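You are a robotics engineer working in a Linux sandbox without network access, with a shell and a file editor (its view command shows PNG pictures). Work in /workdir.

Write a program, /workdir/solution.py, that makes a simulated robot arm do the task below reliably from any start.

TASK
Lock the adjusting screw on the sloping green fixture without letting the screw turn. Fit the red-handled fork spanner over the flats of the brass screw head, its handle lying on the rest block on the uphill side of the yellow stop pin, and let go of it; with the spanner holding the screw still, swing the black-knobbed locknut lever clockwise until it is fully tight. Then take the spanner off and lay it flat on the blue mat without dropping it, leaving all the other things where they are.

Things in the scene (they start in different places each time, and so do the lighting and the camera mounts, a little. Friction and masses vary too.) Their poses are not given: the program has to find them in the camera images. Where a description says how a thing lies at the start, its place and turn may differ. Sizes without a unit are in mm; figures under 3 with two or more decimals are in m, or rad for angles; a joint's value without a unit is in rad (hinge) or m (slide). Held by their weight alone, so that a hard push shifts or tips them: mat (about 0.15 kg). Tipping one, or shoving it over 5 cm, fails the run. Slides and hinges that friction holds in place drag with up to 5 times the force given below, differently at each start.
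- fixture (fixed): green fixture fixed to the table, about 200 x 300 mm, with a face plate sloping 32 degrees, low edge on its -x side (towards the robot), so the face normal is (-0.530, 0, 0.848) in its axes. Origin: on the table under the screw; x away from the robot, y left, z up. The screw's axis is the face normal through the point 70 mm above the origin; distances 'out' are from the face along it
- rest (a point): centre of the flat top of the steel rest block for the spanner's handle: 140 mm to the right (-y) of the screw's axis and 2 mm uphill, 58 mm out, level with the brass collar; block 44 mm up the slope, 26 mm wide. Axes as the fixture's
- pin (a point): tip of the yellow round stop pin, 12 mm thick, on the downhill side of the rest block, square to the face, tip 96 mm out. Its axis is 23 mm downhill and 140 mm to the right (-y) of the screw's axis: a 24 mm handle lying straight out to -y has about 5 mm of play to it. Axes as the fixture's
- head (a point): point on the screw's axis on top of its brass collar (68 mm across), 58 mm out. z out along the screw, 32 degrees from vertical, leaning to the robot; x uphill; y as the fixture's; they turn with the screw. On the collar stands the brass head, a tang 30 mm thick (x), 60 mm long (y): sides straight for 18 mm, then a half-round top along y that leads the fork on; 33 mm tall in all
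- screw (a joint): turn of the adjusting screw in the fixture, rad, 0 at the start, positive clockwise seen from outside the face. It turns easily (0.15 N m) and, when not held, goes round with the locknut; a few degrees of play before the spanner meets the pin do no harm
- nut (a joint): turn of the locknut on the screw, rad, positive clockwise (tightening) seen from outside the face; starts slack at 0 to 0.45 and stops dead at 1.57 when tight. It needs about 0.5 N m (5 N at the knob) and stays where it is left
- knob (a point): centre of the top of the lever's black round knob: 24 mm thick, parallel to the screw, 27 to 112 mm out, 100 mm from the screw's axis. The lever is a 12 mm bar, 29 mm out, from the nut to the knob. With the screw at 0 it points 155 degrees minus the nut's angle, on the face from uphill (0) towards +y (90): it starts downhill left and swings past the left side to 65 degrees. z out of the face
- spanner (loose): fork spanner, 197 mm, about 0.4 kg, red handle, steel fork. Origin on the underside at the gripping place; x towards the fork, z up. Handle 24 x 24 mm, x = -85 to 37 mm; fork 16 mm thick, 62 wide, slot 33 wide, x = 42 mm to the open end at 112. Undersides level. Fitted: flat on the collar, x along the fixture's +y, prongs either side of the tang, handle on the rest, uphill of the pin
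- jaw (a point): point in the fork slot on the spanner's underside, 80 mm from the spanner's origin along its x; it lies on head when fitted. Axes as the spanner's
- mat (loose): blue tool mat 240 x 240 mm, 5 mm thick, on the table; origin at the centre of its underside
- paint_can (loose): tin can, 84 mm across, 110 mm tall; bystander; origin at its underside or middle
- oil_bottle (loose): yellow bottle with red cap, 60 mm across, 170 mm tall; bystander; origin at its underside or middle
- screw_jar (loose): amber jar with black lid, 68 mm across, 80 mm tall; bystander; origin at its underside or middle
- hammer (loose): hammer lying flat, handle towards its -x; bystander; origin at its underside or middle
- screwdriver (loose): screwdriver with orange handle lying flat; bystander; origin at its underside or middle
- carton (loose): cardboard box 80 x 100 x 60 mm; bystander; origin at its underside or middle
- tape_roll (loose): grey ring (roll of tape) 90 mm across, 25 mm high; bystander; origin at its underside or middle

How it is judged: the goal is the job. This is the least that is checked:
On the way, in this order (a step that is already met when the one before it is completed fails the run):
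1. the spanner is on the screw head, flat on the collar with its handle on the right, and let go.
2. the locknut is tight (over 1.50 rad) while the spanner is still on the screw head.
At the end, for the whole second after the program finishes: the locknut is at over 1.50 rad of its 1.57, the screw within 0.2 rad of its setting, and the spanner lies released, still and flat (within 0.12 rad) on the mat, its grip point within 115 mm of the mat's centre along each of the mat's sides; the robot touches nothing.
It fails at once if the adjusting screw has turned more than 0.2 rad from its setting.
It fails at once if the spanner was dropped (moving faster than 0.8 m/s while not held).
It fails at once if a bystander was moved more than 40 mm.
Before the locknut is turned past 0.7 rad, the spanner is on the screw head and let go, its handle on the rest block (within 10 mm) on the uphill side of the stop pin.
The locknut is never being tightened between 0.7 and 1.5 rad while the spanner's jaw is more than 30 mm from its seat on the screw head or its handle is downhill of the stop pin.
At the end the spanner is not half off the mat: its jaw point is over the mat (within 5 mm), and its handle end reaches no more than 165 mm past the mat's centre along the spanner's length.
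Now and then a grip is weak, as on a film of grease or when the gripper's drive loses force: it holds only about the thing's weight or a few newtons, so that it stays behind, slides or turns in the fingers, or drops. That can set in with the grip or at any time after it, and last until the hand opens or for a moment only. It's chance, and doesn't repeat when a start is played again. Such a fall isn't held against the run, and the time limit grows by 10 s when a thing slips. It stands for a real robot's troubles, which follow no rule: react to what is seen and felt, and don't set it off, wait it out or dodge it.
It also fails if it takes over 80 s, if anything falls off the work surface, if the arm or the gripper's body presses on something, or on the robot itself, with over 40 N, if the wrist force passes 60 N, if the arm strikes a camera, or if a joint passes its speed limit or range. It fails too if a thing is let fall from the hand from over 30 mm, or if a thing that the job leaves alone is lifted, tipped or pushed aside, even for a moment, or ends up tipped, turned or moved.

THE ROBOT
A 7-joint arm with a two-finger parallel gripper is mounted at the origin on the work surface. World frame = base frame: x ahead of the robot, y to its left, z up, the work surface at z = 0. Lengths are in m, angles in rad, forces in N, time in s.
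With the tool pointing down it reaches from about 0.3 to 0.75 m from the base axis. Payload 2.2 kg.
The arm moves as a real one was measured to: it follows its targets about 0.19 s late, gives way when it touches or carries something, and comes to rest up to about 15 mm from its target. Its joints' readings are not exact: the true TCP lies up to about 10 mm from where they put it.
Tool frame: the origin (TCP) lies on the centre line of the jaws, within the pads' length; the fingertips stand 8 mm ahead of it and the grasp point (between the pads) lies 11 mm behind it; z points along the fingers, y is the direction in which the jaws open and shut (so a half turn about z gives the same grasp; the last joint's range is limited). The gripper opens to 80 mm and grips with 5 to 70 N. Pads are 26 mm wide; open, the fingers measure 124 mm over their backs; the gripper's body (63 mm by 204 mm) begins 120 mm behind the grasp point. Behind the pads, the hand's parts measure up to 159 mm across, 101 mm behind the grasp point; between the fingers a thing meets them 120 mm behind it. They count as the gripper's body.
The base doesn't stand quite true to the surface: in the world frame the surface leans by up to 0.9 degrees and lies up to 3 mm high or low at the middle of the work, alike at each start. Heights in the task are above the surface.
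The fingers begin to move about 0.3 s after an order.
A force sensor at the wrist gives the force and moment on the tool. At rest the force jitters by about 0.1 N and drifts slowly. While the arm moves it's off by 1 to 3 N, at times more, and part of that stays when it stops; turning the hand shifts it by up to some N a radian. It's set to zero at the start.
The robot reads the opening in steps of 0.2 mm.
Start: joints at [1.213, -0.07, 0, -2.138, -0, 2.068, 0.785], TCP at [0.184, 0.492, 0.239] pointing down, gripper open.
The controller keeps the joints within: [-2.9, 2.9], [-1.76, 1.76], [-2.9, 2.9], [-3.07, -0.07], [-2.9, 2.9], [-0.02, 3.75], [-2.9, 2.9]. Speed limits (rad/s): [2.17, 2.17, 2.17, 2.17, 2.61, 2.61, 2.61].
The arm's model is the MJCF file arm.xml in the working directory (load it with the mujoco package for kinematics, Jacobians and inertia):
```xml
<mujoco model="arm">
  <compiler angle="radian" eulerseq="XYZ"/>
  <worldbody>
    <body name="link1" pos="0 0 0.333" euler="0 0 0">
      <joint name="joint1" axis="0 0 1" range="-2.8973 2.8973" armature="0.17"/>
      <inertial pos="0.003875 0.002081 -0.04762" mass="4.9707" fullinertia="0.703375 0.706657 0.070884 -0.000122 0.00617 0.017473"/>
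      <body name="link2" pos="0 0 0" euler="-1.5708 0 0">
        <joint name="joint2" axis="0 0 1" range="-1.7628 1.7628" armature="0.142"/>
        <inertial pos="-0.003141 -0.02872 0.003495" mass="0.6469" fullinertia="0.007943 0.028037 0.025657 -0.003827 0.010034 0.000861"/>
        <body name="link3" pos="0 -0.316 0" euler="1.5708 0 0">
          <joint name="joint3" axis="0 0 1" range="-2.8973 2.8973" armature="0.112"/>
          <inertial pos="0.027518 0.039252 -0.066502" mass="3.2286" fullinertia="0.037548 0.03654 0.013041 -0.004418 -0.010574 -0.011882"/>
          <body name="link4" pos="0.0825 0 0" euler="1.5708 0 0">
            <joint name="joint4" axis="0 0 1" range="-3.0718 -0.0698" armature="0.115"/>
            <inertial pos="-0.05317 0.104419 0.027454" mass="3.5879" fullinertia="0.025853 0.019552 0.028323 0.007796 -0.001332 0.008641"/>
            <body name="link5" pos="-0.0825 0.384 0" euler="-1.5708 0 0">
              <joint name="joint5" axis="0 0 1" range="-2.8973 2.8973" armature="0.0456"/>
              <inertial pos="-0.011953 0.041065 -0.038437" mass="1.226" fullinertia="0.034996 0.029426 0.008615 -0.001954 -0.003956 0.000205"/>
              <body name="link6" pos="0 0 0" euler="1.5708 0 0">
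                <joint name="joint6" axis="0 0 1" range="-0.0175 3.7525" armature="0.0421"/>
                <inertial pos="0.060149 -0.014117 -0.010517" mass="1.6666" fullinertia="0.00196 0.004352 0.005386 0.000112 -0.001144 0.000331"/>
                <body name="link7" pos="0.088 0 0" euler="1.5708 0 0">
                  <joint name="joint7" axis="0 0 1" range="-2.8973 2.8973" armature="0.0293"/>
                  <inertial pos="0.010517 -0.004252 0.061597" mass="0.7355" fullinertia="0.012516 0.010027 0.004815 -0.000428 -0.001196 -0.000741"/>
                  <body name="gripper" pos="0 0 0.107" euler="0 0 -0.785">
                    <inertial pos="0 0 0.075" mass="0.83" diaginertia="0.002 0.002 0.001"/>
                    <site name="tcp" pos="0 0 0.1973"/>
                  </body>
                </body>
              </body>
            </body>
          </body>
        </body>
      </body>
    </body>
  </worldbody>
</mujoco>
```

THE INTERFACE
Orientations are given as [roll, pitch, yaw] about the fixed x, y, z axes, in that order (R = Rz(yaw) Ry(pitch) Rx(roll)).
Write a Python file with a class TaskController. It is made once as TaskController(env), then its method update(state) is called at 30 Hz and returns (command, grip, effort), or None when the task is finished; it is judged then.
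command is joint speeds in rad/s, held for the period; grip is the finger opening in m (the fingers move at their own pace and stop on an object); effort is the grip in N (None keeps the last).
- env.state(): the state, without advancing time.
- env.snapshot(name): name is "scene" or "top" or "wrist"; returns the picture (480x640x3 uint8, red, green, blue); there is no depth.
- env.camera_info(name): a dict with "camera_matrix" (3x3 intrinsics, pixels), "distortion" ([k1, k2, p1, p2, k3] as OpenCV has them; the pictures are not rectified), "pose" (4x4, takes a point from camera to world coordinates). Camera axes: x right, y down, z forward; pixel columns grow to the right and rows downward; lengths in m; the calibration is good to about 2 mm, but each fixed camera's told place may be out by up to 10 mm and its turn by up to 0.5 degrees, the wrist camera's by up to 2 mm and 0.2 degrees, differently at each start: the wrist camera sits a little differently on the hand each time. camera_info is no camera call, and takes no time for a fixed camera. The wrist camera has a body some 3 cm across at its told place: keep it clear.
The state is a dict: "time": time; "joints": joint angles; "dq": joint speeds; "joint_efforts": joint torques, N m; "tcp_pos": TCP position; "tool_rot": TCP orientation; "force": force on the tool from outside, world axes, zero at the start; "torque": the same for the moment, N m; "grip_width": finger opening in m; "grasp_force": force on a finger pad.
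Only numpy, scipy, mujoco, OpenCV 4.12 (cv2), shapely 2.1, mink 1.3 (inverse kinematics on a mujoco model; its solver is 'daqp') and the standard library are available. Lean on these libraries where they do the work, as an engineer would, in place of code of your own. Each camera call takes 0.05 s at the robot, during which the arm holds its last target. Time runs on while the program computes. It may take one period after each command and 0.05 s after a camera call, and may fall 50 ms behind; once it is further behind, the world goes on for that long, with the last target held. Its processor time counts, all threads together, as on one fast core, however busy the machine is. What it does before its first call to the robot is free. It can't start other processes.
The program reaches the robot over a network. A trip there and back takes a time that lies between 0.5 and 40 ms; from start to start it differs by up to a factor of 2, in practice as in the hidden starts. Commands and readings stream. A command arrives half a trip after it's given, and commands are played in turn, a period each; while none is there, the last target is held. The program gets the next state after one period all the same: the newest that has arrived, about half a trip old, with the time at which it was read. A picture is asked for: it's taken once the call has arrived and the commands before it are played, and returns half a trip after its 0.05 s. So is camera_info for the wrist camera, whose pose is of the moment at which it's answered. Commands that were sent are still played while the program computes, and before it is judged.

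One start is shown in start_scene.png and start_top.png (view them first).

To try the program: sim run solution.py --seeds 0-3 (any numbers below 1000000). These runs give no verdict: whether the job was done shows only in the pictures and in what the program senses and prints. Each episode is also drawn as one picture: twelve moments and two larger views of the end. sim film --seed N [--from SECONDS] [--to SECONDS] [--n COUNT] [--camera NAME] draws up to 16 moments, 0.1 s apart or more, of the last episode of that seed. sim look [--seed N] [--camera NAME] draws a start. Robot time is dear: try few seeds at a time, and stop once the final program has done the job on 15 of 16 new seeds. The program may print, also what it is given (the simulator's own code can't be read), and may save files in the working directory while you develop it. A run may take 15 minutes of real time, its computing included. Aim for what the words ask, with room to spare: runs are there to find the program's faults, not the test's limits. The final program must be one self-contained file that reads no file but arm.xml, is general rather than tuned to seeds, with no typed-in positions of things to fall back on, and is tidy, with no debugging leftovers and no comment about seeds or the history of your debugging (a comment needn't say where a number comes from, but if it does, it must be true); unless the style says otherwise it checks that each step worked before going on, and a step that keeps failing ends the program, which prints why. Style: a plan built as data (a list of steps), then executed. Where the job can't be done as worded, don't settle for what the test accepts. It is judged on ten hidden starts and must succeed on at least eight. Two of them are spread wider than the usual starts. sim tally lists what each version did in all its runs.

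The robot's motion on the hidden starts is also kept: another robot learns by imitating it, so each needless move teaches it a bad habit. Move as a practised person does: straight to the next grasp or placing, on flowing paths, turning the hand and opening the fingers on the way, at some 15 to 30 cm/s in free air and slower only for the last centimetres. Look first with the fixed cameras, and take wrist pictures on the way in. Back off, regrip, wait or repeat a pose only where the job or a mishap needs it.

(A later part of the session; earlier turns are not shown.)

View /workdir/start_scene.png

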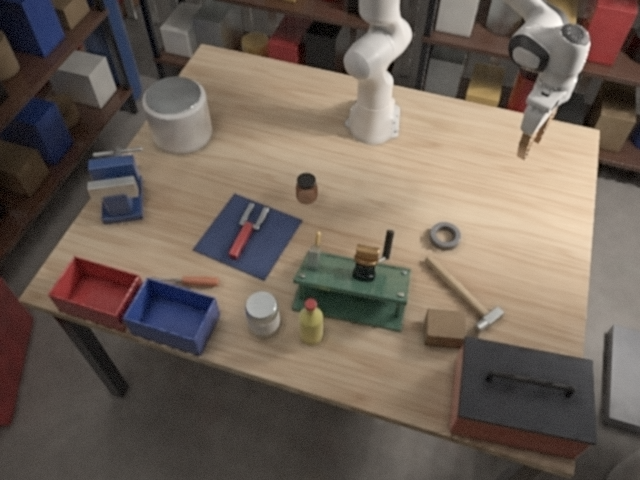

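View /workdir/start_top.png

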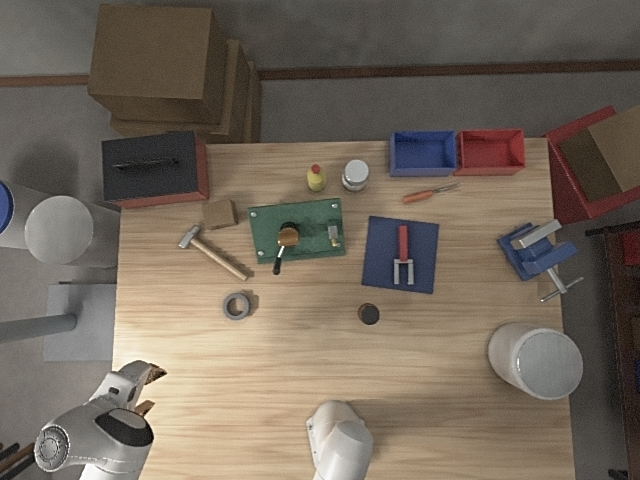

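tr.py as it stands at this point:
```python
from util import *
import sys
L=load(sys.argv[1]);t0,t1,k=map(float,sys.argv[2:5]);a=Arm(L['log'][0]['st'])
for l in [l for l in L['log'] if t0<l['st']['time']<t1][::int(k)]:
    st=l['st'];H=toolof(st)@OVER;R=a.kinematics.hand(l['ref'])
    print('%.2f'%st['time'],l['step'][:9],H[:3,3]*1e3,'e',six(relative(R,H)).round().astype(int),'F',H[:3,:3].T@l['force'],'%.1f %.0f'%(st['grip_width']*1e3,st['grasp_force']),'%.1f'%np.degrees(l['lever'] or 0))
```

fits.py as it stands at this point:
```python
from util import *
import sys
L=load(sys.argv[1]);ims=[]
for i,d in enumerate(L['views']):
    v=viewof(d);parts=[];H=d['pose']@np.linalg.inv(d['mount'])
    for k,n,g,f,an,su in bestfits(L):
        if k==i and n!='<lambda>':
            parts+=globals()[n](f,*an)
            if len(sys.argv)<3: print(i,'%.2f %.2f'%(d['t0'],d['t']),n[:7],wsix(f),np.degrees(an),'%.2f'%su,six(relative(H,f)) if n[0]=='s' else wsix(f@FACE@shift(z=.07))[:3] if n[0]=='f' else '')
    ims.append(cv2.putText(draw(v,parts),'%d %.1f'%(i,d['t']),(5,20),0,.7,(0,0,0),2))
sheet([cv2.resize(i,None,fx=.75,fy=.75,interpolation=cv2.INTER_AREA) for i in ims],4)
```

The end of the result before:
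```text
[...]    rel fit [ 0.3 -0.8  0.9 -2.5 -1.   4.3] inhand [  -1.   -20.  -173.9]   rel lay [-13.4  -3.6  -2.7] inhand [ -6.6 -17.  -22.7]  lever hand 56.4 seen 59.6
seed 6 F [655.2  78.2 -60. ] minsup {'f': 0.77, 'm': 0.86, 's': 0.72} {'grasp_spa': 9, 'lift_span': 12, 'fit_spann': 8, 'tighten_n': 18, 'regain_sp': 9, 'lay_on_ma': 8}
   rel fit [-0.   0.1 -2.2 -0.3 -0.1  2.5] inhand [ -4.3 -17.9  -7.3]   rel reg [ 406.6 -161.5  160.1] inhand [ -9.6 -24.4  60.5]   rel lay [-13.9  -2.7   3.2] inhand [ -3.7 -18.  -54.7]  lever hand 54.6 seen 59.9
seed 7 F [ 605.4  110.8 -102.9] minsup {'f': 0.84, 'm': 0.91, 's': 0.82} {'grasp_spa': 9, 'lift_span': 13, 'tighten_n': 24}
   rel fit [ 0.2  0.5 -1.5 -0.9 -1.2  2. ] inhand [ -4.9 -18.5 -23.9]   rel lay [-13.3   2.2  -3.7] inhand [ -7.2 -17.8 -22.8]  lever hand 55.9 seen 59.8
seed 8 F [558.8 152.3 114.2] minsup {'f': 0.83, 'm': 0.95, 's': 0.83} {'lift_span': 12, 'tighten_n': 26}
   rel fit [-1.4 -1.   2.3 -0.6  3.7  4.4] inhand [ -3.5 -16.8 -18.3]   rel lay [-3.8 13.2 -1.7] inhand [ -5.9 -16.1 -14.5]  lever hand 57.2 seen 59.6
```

```bash
cd /workdir; python tr.py 6 19.6 28.5 4; python fits.py 6 | tail -12;  python tr.py 5 23.3 24.6 2; python tr.py 7 4 6 3
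```

View /workdir/pics/a.png

```text
19.63 grasp_spa [618.7  10.3 147.5] e [ 1 -4 12 -5 -2  1] F [ 0.5 -0.3  0.3] 55.9 0 59.9
19.77 grasp_spa [621.7   9.2 142.9] e [ 0 -4  7 -6 -2 -1] F [-0.5 -0.   0.1] 55.9 0 59.9
19.90 grasp_spa [623.8   9.4 140.4] e [ 1 -4  4 -8 -3 -2] F [ 0.2 -0.1  0.1] 55.9 0 59.9
20.03 grasp_spa [624.4   9.6 139.5] e [ 1 -4  3 -8 -2 -2] F [ 0.2 -0.5  0.4] 55.9 0 59.9
20.17 grasp_spa [624.4   9.3 139.3] e [ 1 -4  3 -7 -2 -2] F [ 0.3 -0.2  0.3] 53.9 0 59.9
20.30 grasp_spa [624.2   9.1 138.6] e [ 0 -4  3 -6 -2 -2] F [-0.2 -0.1  0.5] 41.9 0 59.9
20.43 grasp_spa [623.7   9.  137.2] e [ 0 -2  2 -4 -1 -1] F [0.4 5.4 3.8] 28.7 3 59.9
20.57 lift_span [621.6   9.3 135.1] e [0 0 0 0 0 0] F [-0.1  1.2  2.8] 21.6 60 59.9
20.70 lift_span [625.    9.6 138.7] e [ 0 -5 -4 -9 -2  2] F [-0.4  9.2 -2.8] 20.3 59 59.9
20.83 lift_span [626.9   9.7 141.2] e [  0  -7 -15 -14  -2   2] F [-0.7  7.6 -4.2] 20.3 59 59.9
20.97 lift_span [624.8  10.4 144.8] e [  1  -8 -28 -14   0  10] F [ 0.1  8.7 -4.7] 20.1 59 59.9
21.10 regain_sp [617.9  12.4 156.1] e [  2  -8 -35 -11   0   9] F [-0.4  8.5 -2.8] 19.6 59 59.9
21.31 regain_sp [612.7  16.3 198. ] e [  5 -26  -8 -51 -14  -4] F [ 0.7 -1.4  0.8] 1.7 0 59.9
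21.44 regain_sp [605.7  12.2 213.9] e [ -1 -29  10 -54   2   2] F [ 0.  -2.   1.6] 0.5 0 59.9
21.57 regain_sp [594.3  12.2 206.3] e [ -3 -15  11 -32   6   0] F [-0.6 -0.   0.2] 0.8 0 59.9
21.71 regain_sp [588.7  14.7 196.6] e [ -1  -5   6 -12   1  -4] F [0.3 0.9 0.2] 11.3 0 59.9
21.84 regain_sp [588.2  16.2 193.5] e [ 1 -3  3 -5 -2 -5] F [ 0.3 -0.1  0. ] 24.5 0 59.9
21.98 regain_sp [588.1  15.8 192.3] e [ 0 -2  1 -5 -1 -4] F [0.2 0.1 0. ] 37.9 0 59.9
22.11 regain_sp [588.2  15.7 192.4] e [  5   4  -5 -29 -21  -3] F [0.5 0.4 0.1] 51.0 0 59.9
22.24 regain_sp [593.3  14.4 199.4] e [  16    9  -12 -114  -65    0] F [ 0.4  2.5 -0.5] 55.8 0 59.9
22.38 regain_sp [605.9   4.  221.7] e [  17    0   -8 -209  -69    2] F [-0.7  0.6 -0.6] 55.9 0 59.9
22.51 regain_sp [611.9  -8.9 244.3] e [  14   -3    5 -253  -31   -1] F [ 0.3 -0.3  0.9] 55.9 0 59.9
22.64 regain_sp [612.6 -17.2 257.6] e [  13    3   17 -251   20  -17] F [1.  0.5 1.2] 55.9 0 59.9
22.77 regain_sp [616.6 -23.5 259.4] e [  11    4   19 -186   47  -26] F [ 0.  -0.5  1.9] 55.9 0 59.9
22.91 regain_sp [621.8 -29.6 249.7] e [  5  -1  10 -87  27 -14] F [ 0.4 -1.3  0.8] 55.9 0 59.9
23.04 regain_sp [623.5 -34.8 238.1] e [  0  -3  -2 -25   5  -3] F [-0.7 -1.  -0.4] 55.9 0 59.9
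23.18 grasp_spa [623.9 -35.8 235.8] e [-1 -3 -4 -7 -2  2] F [-0.3  0.   0.4] 55.9 0 59.9
23.59 grasp_spa [625.3 -33.2 239.9] e [  1  -6   0   8 -20  14] F [0.1 0.1 0.6] 55.9 0 59.9
23.73 grasp_spa [624.7 -32.7 239.7] e [ -1 -10   2  84 -84  36] F [-0.5 -0.3  0.5] 55.9 0 59.9
23.86 grasp_spa [621.2 -33.5 236.4] e [ -12  -15    4  186 -103   18] F [-0.8 -0.4  1.3] 55.9 0 59.9
23.99 grasp_spa [615.3 -29.1 226.8] e [-20 -18  10 230 -45 -19] F [-0.3 -0.8  0.7] 55.9 0 59.9
24.12 grasp_spa [608.4 -14.9 209.4] e [-19 -19  16 189  26 -30] F [ 0.  -1.2  1.4] 55.9 0 59.9
24.26 grasp_spa [598.7   0.5 184.6] e [ -7  -5  17 101  34 -14] F [1.3 1.3 0.2] 55.9 0 59.9
24.39 grasp_spa [593.3   4.  165. ] e [-2  8 15 42 11 -3] F [ 0.   2.4 -0.4] 55.9 0 59.9
24.59 grasp_spa [603.2  -2.7 159.7] e [-8  2 12  1 -1 -7] F [-0.8 -0.5 -0.1] 55.9 0 59.9
24.73 grasp_spa [609.6  -2.5 159. ] e [-10  -2   8  -9  -1   7] F [-0.4  0.4  0.6] 55.9 0 59.9
24.86 grasp_spa [615.4   0.1 159.9] e [-10  -5   2 -17  -2  19] F [-0.8 -0.1 -0.4] 55.9 0 59.9
24.99 grasp_spa [618.9  10.1 163.5] e [ -2  -8   7 -25  -9  20] F [-0.1 -1.   0.1] 55.9 0 59.9
25.12 grasp_spa [617.4  16.6 161.8] e [  4  -5  16 -17  -9  11] F [ 0.8 -0.6  0.9] 55.9 0 59.9
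25.26 grasp_spa [616.   15.2 154.3] e [ 4 -1 15 -5 -4  6] F [0.3 0.  0.3] 55.9 0 59.9
25.39 grasp_spa [618.7  11.6 147.4] e [ 1 -1  9 -3  0  1] F [-0.2 -0.4 -0.1] 55.9 0 59.9
25.52 grasp_spa [621.9   9.5 143.6] e [ 0 -2  3 -4  2 -3] F [-0.1 -0.3 -0.7] 55.9 0 59.9
25.66 grasp_spa [623.2   9.  142.6] e [ 0 -3  2 -4  2 -4] F [ 0.1 -0.2 -0. ] 55.9 0 59.9
25.79 grasp_spa [623.3   8.7 142.7] e [-1 -3  2 -4  2 -4] F [ 0.1 -0.4  0.3] 53.9 0 59.9
25.93 grasp_spa [623.2   8.2 142.3] e [-1 -3  2 -3  3 -4] F [-0.2 -0.   0.1] 41.9 0 59.9
26.06 grasp_spa [622.6   7.8 140.8] e [-1 -2  0 -1  4 -3] F [0.2 4.2 5. ] 28.7 3 59.9
26.19 lift_span [620.9   7.9 139.3] e [0 0 0 0 0 1] F [-1.1  2.4  6. ] 19.4 60 59.9
26.32 lift_span [625.8   9.2 144.2] e [  1  -6  -3 -14  -5   4] F [-0.3 10.4 -4.2] 19.4 60 59.9
26.46 lift_span [625.5   9.2 144.1] e [  1  -6 -15 -13  -4   9] F [-0.3  7.2 -5.3] 19.4 60 59.9
26.59 lift_span [623.7  10.3 148. ] e [  2  -6 -27  -8  -3  10] F [-0.2  7.6 -6.9] 19.4 60 59.9
26.73 lay_on_ma [617.4  13.5 158.6] e [  3  -5 -34  -1  -2  12] F [-0.   6.9 -4.9] 19.4 60 59.9
26.93 lay_on_ma [615.9  19.6 196.8] e [ 11 -21 -13 -41 -22  -6] F [ 0.3  0.8 -3. ] 19.4 59 59.9
27.06 lay_on_ma [608.9  18.4 213.9] e [ 30 -24  -3 -65 -34 -11] F [ 1.   0.7 -2.7] 19.4 59 59.9
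27.19 lay_on_ma [596.    9.8 216.5] e [ 55 -20  -3 -80 -41 -19] F [ 3.1  2.7 -3.4] 19.4 59 59.9
27.32 lay_on_ma [585.4 -18.8 220. ] e [ 61 -21  -4 -92 -30 -21] F [ 1.6  1.9 -3.1] 19.4 59 59.9
27.46 lay_on_ma [572.7 -58.8 228.4] e [ 56 -23   1 -99 -19 -24] F [ 0.7  2.4 -4.8] 19.4 59 59.9
27.59 lay_on_ma [559.4 -97.2 238.9] e [  51  -25   10 -104   -6  -24] F [ 0.1  0.9 -3.7] 19.4 59 59.9
27.73 lay_on_ma [ 544.2 -129.5  241.3] e [ 52 -23  15 -99   4 -19] F [ 0.5  1.5 -3.4] 19.4 59 59.9
27.86 lay_on_ma [ 526.6 -160.6  236.2] e [ 56 -18  16 -85  12 -13] F [ 1.1  1.5 -4.3] 19.4 59 59.9
27.99 lay_on_ma [ 511.5 -194.7  230.2] e [ 56 -15  16 -74  21 -11] F [-0.1  0.4 -4.4] 19.4 59 59.9
28.12 lay_on_ma [ 498.5 -230.5  224.2] e [ 54 -15  19 -63  30 -13] F [ 1.5  0.9 -3.8] 19.4 59 59.9
28.26 lay_on_ma [ 485.5 -266.   215.9] e [ 51 -14  21 -51  35 -16] F [ 1.1 -0.  -4.3] 19.4 59 59.9
28.39 lay_on_ma [ 472.9 -299.5  204.9] e [ 50 -13  23 -39  38 -17] F [-0.  0. -4.] 19.4 59 59.9
6 12.16 12.23 spanner [ 627.9    3.8  123.2 -538.8   40.2 1518.8] [] 0.90 [ -11.2    7.   -63.8    3.9   -8.4 -146.6]
6 12.16 12.23 fixture [663.8  80.9   4.3  -9.8  26.4 -27.9] [155.1] 0.79 [625.5  85.3 133.2]
7 18.67 18.73 spanner [ 630.5    1.3  123.2 -537.1   37.5 1502. ] [] 0.94 [-60.6   2.4 -98.   -0.1  66.8 193.9]
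7 18.67 18.73 fixture [667.8  78.2   4.9 -10.2  22.3 -41. ] [59.9] 0.77 [629.4  82.6 133.8]
8 19.20 19.27 spanner [ 629.5    2.3  122.8 -537.3   38.4 1504. ] [] 0.91 [ -6.3  -4.6 -61.8  -3.6   3.8 -14.1]
9 21.10 21.18 spanner [ 628.8    2.5  139.  -543.2   95.6 1526.9] [] 0.78 [ -9.6   0.2 -24.4  -0.   60.5  57.1]
10 23.18 23.24 spanner [ 628.9   -7.   107.9 -488.8   -2.2 1497.9] [] 0.85 [  28.5   -2.1 -128.4 -501.9  -38.4  -18.2]
11 24.39 24.46 spanner [ 626.9    1.3  127.7 -427.6  138.2 1453.9] [] 0.72 [  5.1 -15.9 -46.2 -37.9 -12.1 -55.1]
12 26.73 26.79 spanner [ 624.5    6.8  144.4 -428.   114.1 1530. ] [] 0.83 [ -4.6  -0.4 -18.9   0.  -25.6  61.5]
13 28.62 28.70 spanner [ 451.7 -365.   160.4  -13.5   34.9 1524. ] [] 0.80 [ -3.7  -0.7 -18.    1.6 -54.7  17.4]
13 28.62 28.70 mat_mod [ 440.7 -396.2    8.4    0.2   39.7 1514.4] [] 0.99 
14 31.77 31.83 spanner [ 441.6 -415.7   13.    -2.5   39.8 1577.8] [] 0.97 [  9.9  11.5 -92.4  37.5 -68.3  17.4]
23.31 lay_on_ma [ 417.1 -243.4   29.5] e [ 1 -3  5 -2  1  1] F [ 0.2  0.4 -4.8] 21.6 60 59.6
23.38 lay_on_ma [ 417.  -243.9   28.7] e [ 1 -2  5 -2  1  1] F [-0.2 -0.  -4.2] 21.6 60 59.6
23.44 lay_on_ma [ 416.8 -244.2   27.8] e [ 0 -2  6 -2  0  1] F [-0.3 -0.4 -4.5] 21.6 60 59.6
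23.51 lay_on_ma [ 416.6 -244.5   26.8] e [ 0 -2  6 -2  0  0] F [-0.1 -0.2 -4.5] 21.6 60 59.6
23.57 lay_on_ma [ 416.6 -244.6   25.8] e [ 0 -2  6 -3  0  0] F [-0.7  0.4 -2.4] 21.6 60 59.6
23.64 lay_on_ma [ 416.7 -244.7   25.3] e [ 0 -2  6 -3 -1  1] F [-0.7  0.6 -1.2] 21.6 60 59.6
23.71 lay_on_ma [ 416.7 -244.8   25.2] e [ 0 -2  8 -4 -2  1] F [-0.4  0.9 -0.9] 21.6 60 59.6
23.77 lay_on_ma [ 416.8 -244.8   25. ] e [ 0 -2  8 -5 -3  1] F [-0.7  0.9 -0.6] 21.6 60 59.6
23.84 lay_on_ma [ 416.8 -244.9   24.4] e [ 0 -2  9 -5 -3  1] F [-1.   0.7 -0.5] 21.6 60 59.6
23.91 lay_on_ma [ 416.9 -245.1   23.6] e [0 0 0 0 0 0] F [ 1.   6.7 17.8] 21.6 60 59.6
23.98 lay_on_ma [ 417.2 -245.1   23.6] e [ 0  0  0 -1  0  0] F [-0.1  2.1  3.5] 21.6 60 59.6
24.04 lay_on_ma [ 417.3 -245.2   23.6] e [ 0  0  0 -2 -1  0] F [0.5 1.5 2.6] 21.6 60 59.6
24.11 lay_on_ma [ 417.2 -245.2   23.6] e [ 0  0  0 -2 -1 -1] F [1.  1.2 1.9] 21.6 60 59.6
24.18 lay_on_ma [ 417.4 -245.5   23.7] e [ 0 -1  0 -3 -1 -2] F [ 0.6  0.5 -0.7] 21.6 60 59.6
24.24 lay_on_ma [ 417.3 -246.    23.7] e [-1  0  0 -3 -1 -4] F [0.6 0.2 0.1] 22.1 20 59.6
24.31 withdraw [ 417.2 -246.6   23.9] e [-2  0  0 -4  0 -5] F [-0.2 -0.3  0.1] 26.4 0 59.6
24.38 withdraw [ 417.  -247.2   23.9] e [-2  0  0 -5  0 -6] F [-0.3  0.1 -0.2] 32.4 0 59.6
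24.44 withdraw [ 416.9 -247.5   23.9] e [-2  0 -3 -4  0 -7] F [-0.2  0.  -0.2] 39.0 0 59.6
24.51 withdraw [ 416.8 -247.6   23.9] e [-2  0 -8 -4  0 -7] F [ 0.  -0.1 -0.1] 45.6 0 59.6
24.57 withdraw [ 417.2 -247.6   24.4] e [ -2   0 -16  -4   0  -6] F [-0.   0.2 -0.7] 52.2 0 59.6
4.10 grasp_spa [ 524.9 -393.8  143.9] e [ 6 10 16 25 -5  1] F [-1.1 -0.3  0.1] 55.9 0 149.1
4.20 grasp_spa [ 523.4 -396.9  128.1] e [ 3 10 16 34 -6  1] F [-1.5 -0.3 -0.3] 55.9 0 149.1
4.30 grasp_spa [ 524.8 -397.2  115.2] e [  6   9  19  41 -13   3] F [-0.3  0.2  0.7] 55.9 0 149.1
4.40 grasp_spa [ 526.2 -397.3  101.7] e [  9   8  21  42 -20   4] F [ 0.  -0.7  0.1] 55.9 0 149.1
4.50 grasp_spa [ 525.6 -399.2   88.3] e [  8   7  23  39 -17   4] F [-0.   0.6 -0.1] 55.9 0 149.1
4.67 grasp_spa [ 524.6 -404.1   66.8] e [ 5  5 13 24 -6  1] F [-0.4  0.  -0.5] 55.9 0 149.1
4.77 grasp_spa [ 523.9 -406.2   56.4] e [ 2  5 10 20 -1 -1] F [ 0.1  0.9 -0.4] 55.9 0 149.1
4.87 grasp_spa [ 524.5 -407.7   49.7] e [ 1  3 10 16  1 -3] F [-0.2  0.4 -0.2] 55.9 0 149.1
4.97 grasp_spa [ 525.9 -408.6   45. ] e [ 0  1 12 10  0 -4] F [-0.3 -0.   0.3] 55.9 0 149.1
5.07 grasp_spa [ 526.6 -408.8   40.9] e [ 1  1 12  7 -1 -3] F [-0.3  0.3  0.2] 55.9 0 149.1
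5.17 grasp_spa [ 527.2 -408.8   36.5] e [ 1  0 10  5 -1 -2] F [-0.3 -0.1 -0.3] 55.9 0 149.1
5.27 grasp_spa [ 527.7 -409.1   32.3] e [ 1  0  6  3 -1 -2] F [ 0.  -0.   0.4] 55.9 0 149.1
5.37 grasp_spa [ 528.  -409.6   29.9] e [ 1 -1  3  1 -1 -1] F [-0.2  0.1 -0.3] 55.9 0 149.1
5.47 grasp_spa [ 528.1 -410.    29.4] e [ 1 -1  3  0 -1 -1] F [ 0.3  0.1 -0.1] 55.9 0 149.1
5.57 grasp_spa [ 528.  -410.4   29.4] e [ 1 -1  3 -1 -1 -1] F [0.1 0.4 0. ] 55.9 0 149.1
5.67 grasp_spa [ 528.  -410.5   29.4] e [ 1 -1  3 -1 -1 -1] F [-0.   0.1 -0.1] 51.2 0 149.1
5.77 grasp_spa [ 528.  -410.5   29.4] e [ 1 -1  3 -1 -1 -1] F [-0.1  0.   0.2] 41.9 0 149.1
5.87 grasp_spa [ 528.  -410.4   29.3] e [ 1 -1  3 -1 -1 -1] F [ 0.3 -0.1  0.1] 31.9 0 149.1
5.97 lift_span [ 527.9 -410.4   29. ] e [0 0 0 0 0 0] F [0.3 1.4 3.1] 22.1 22 149.1
```

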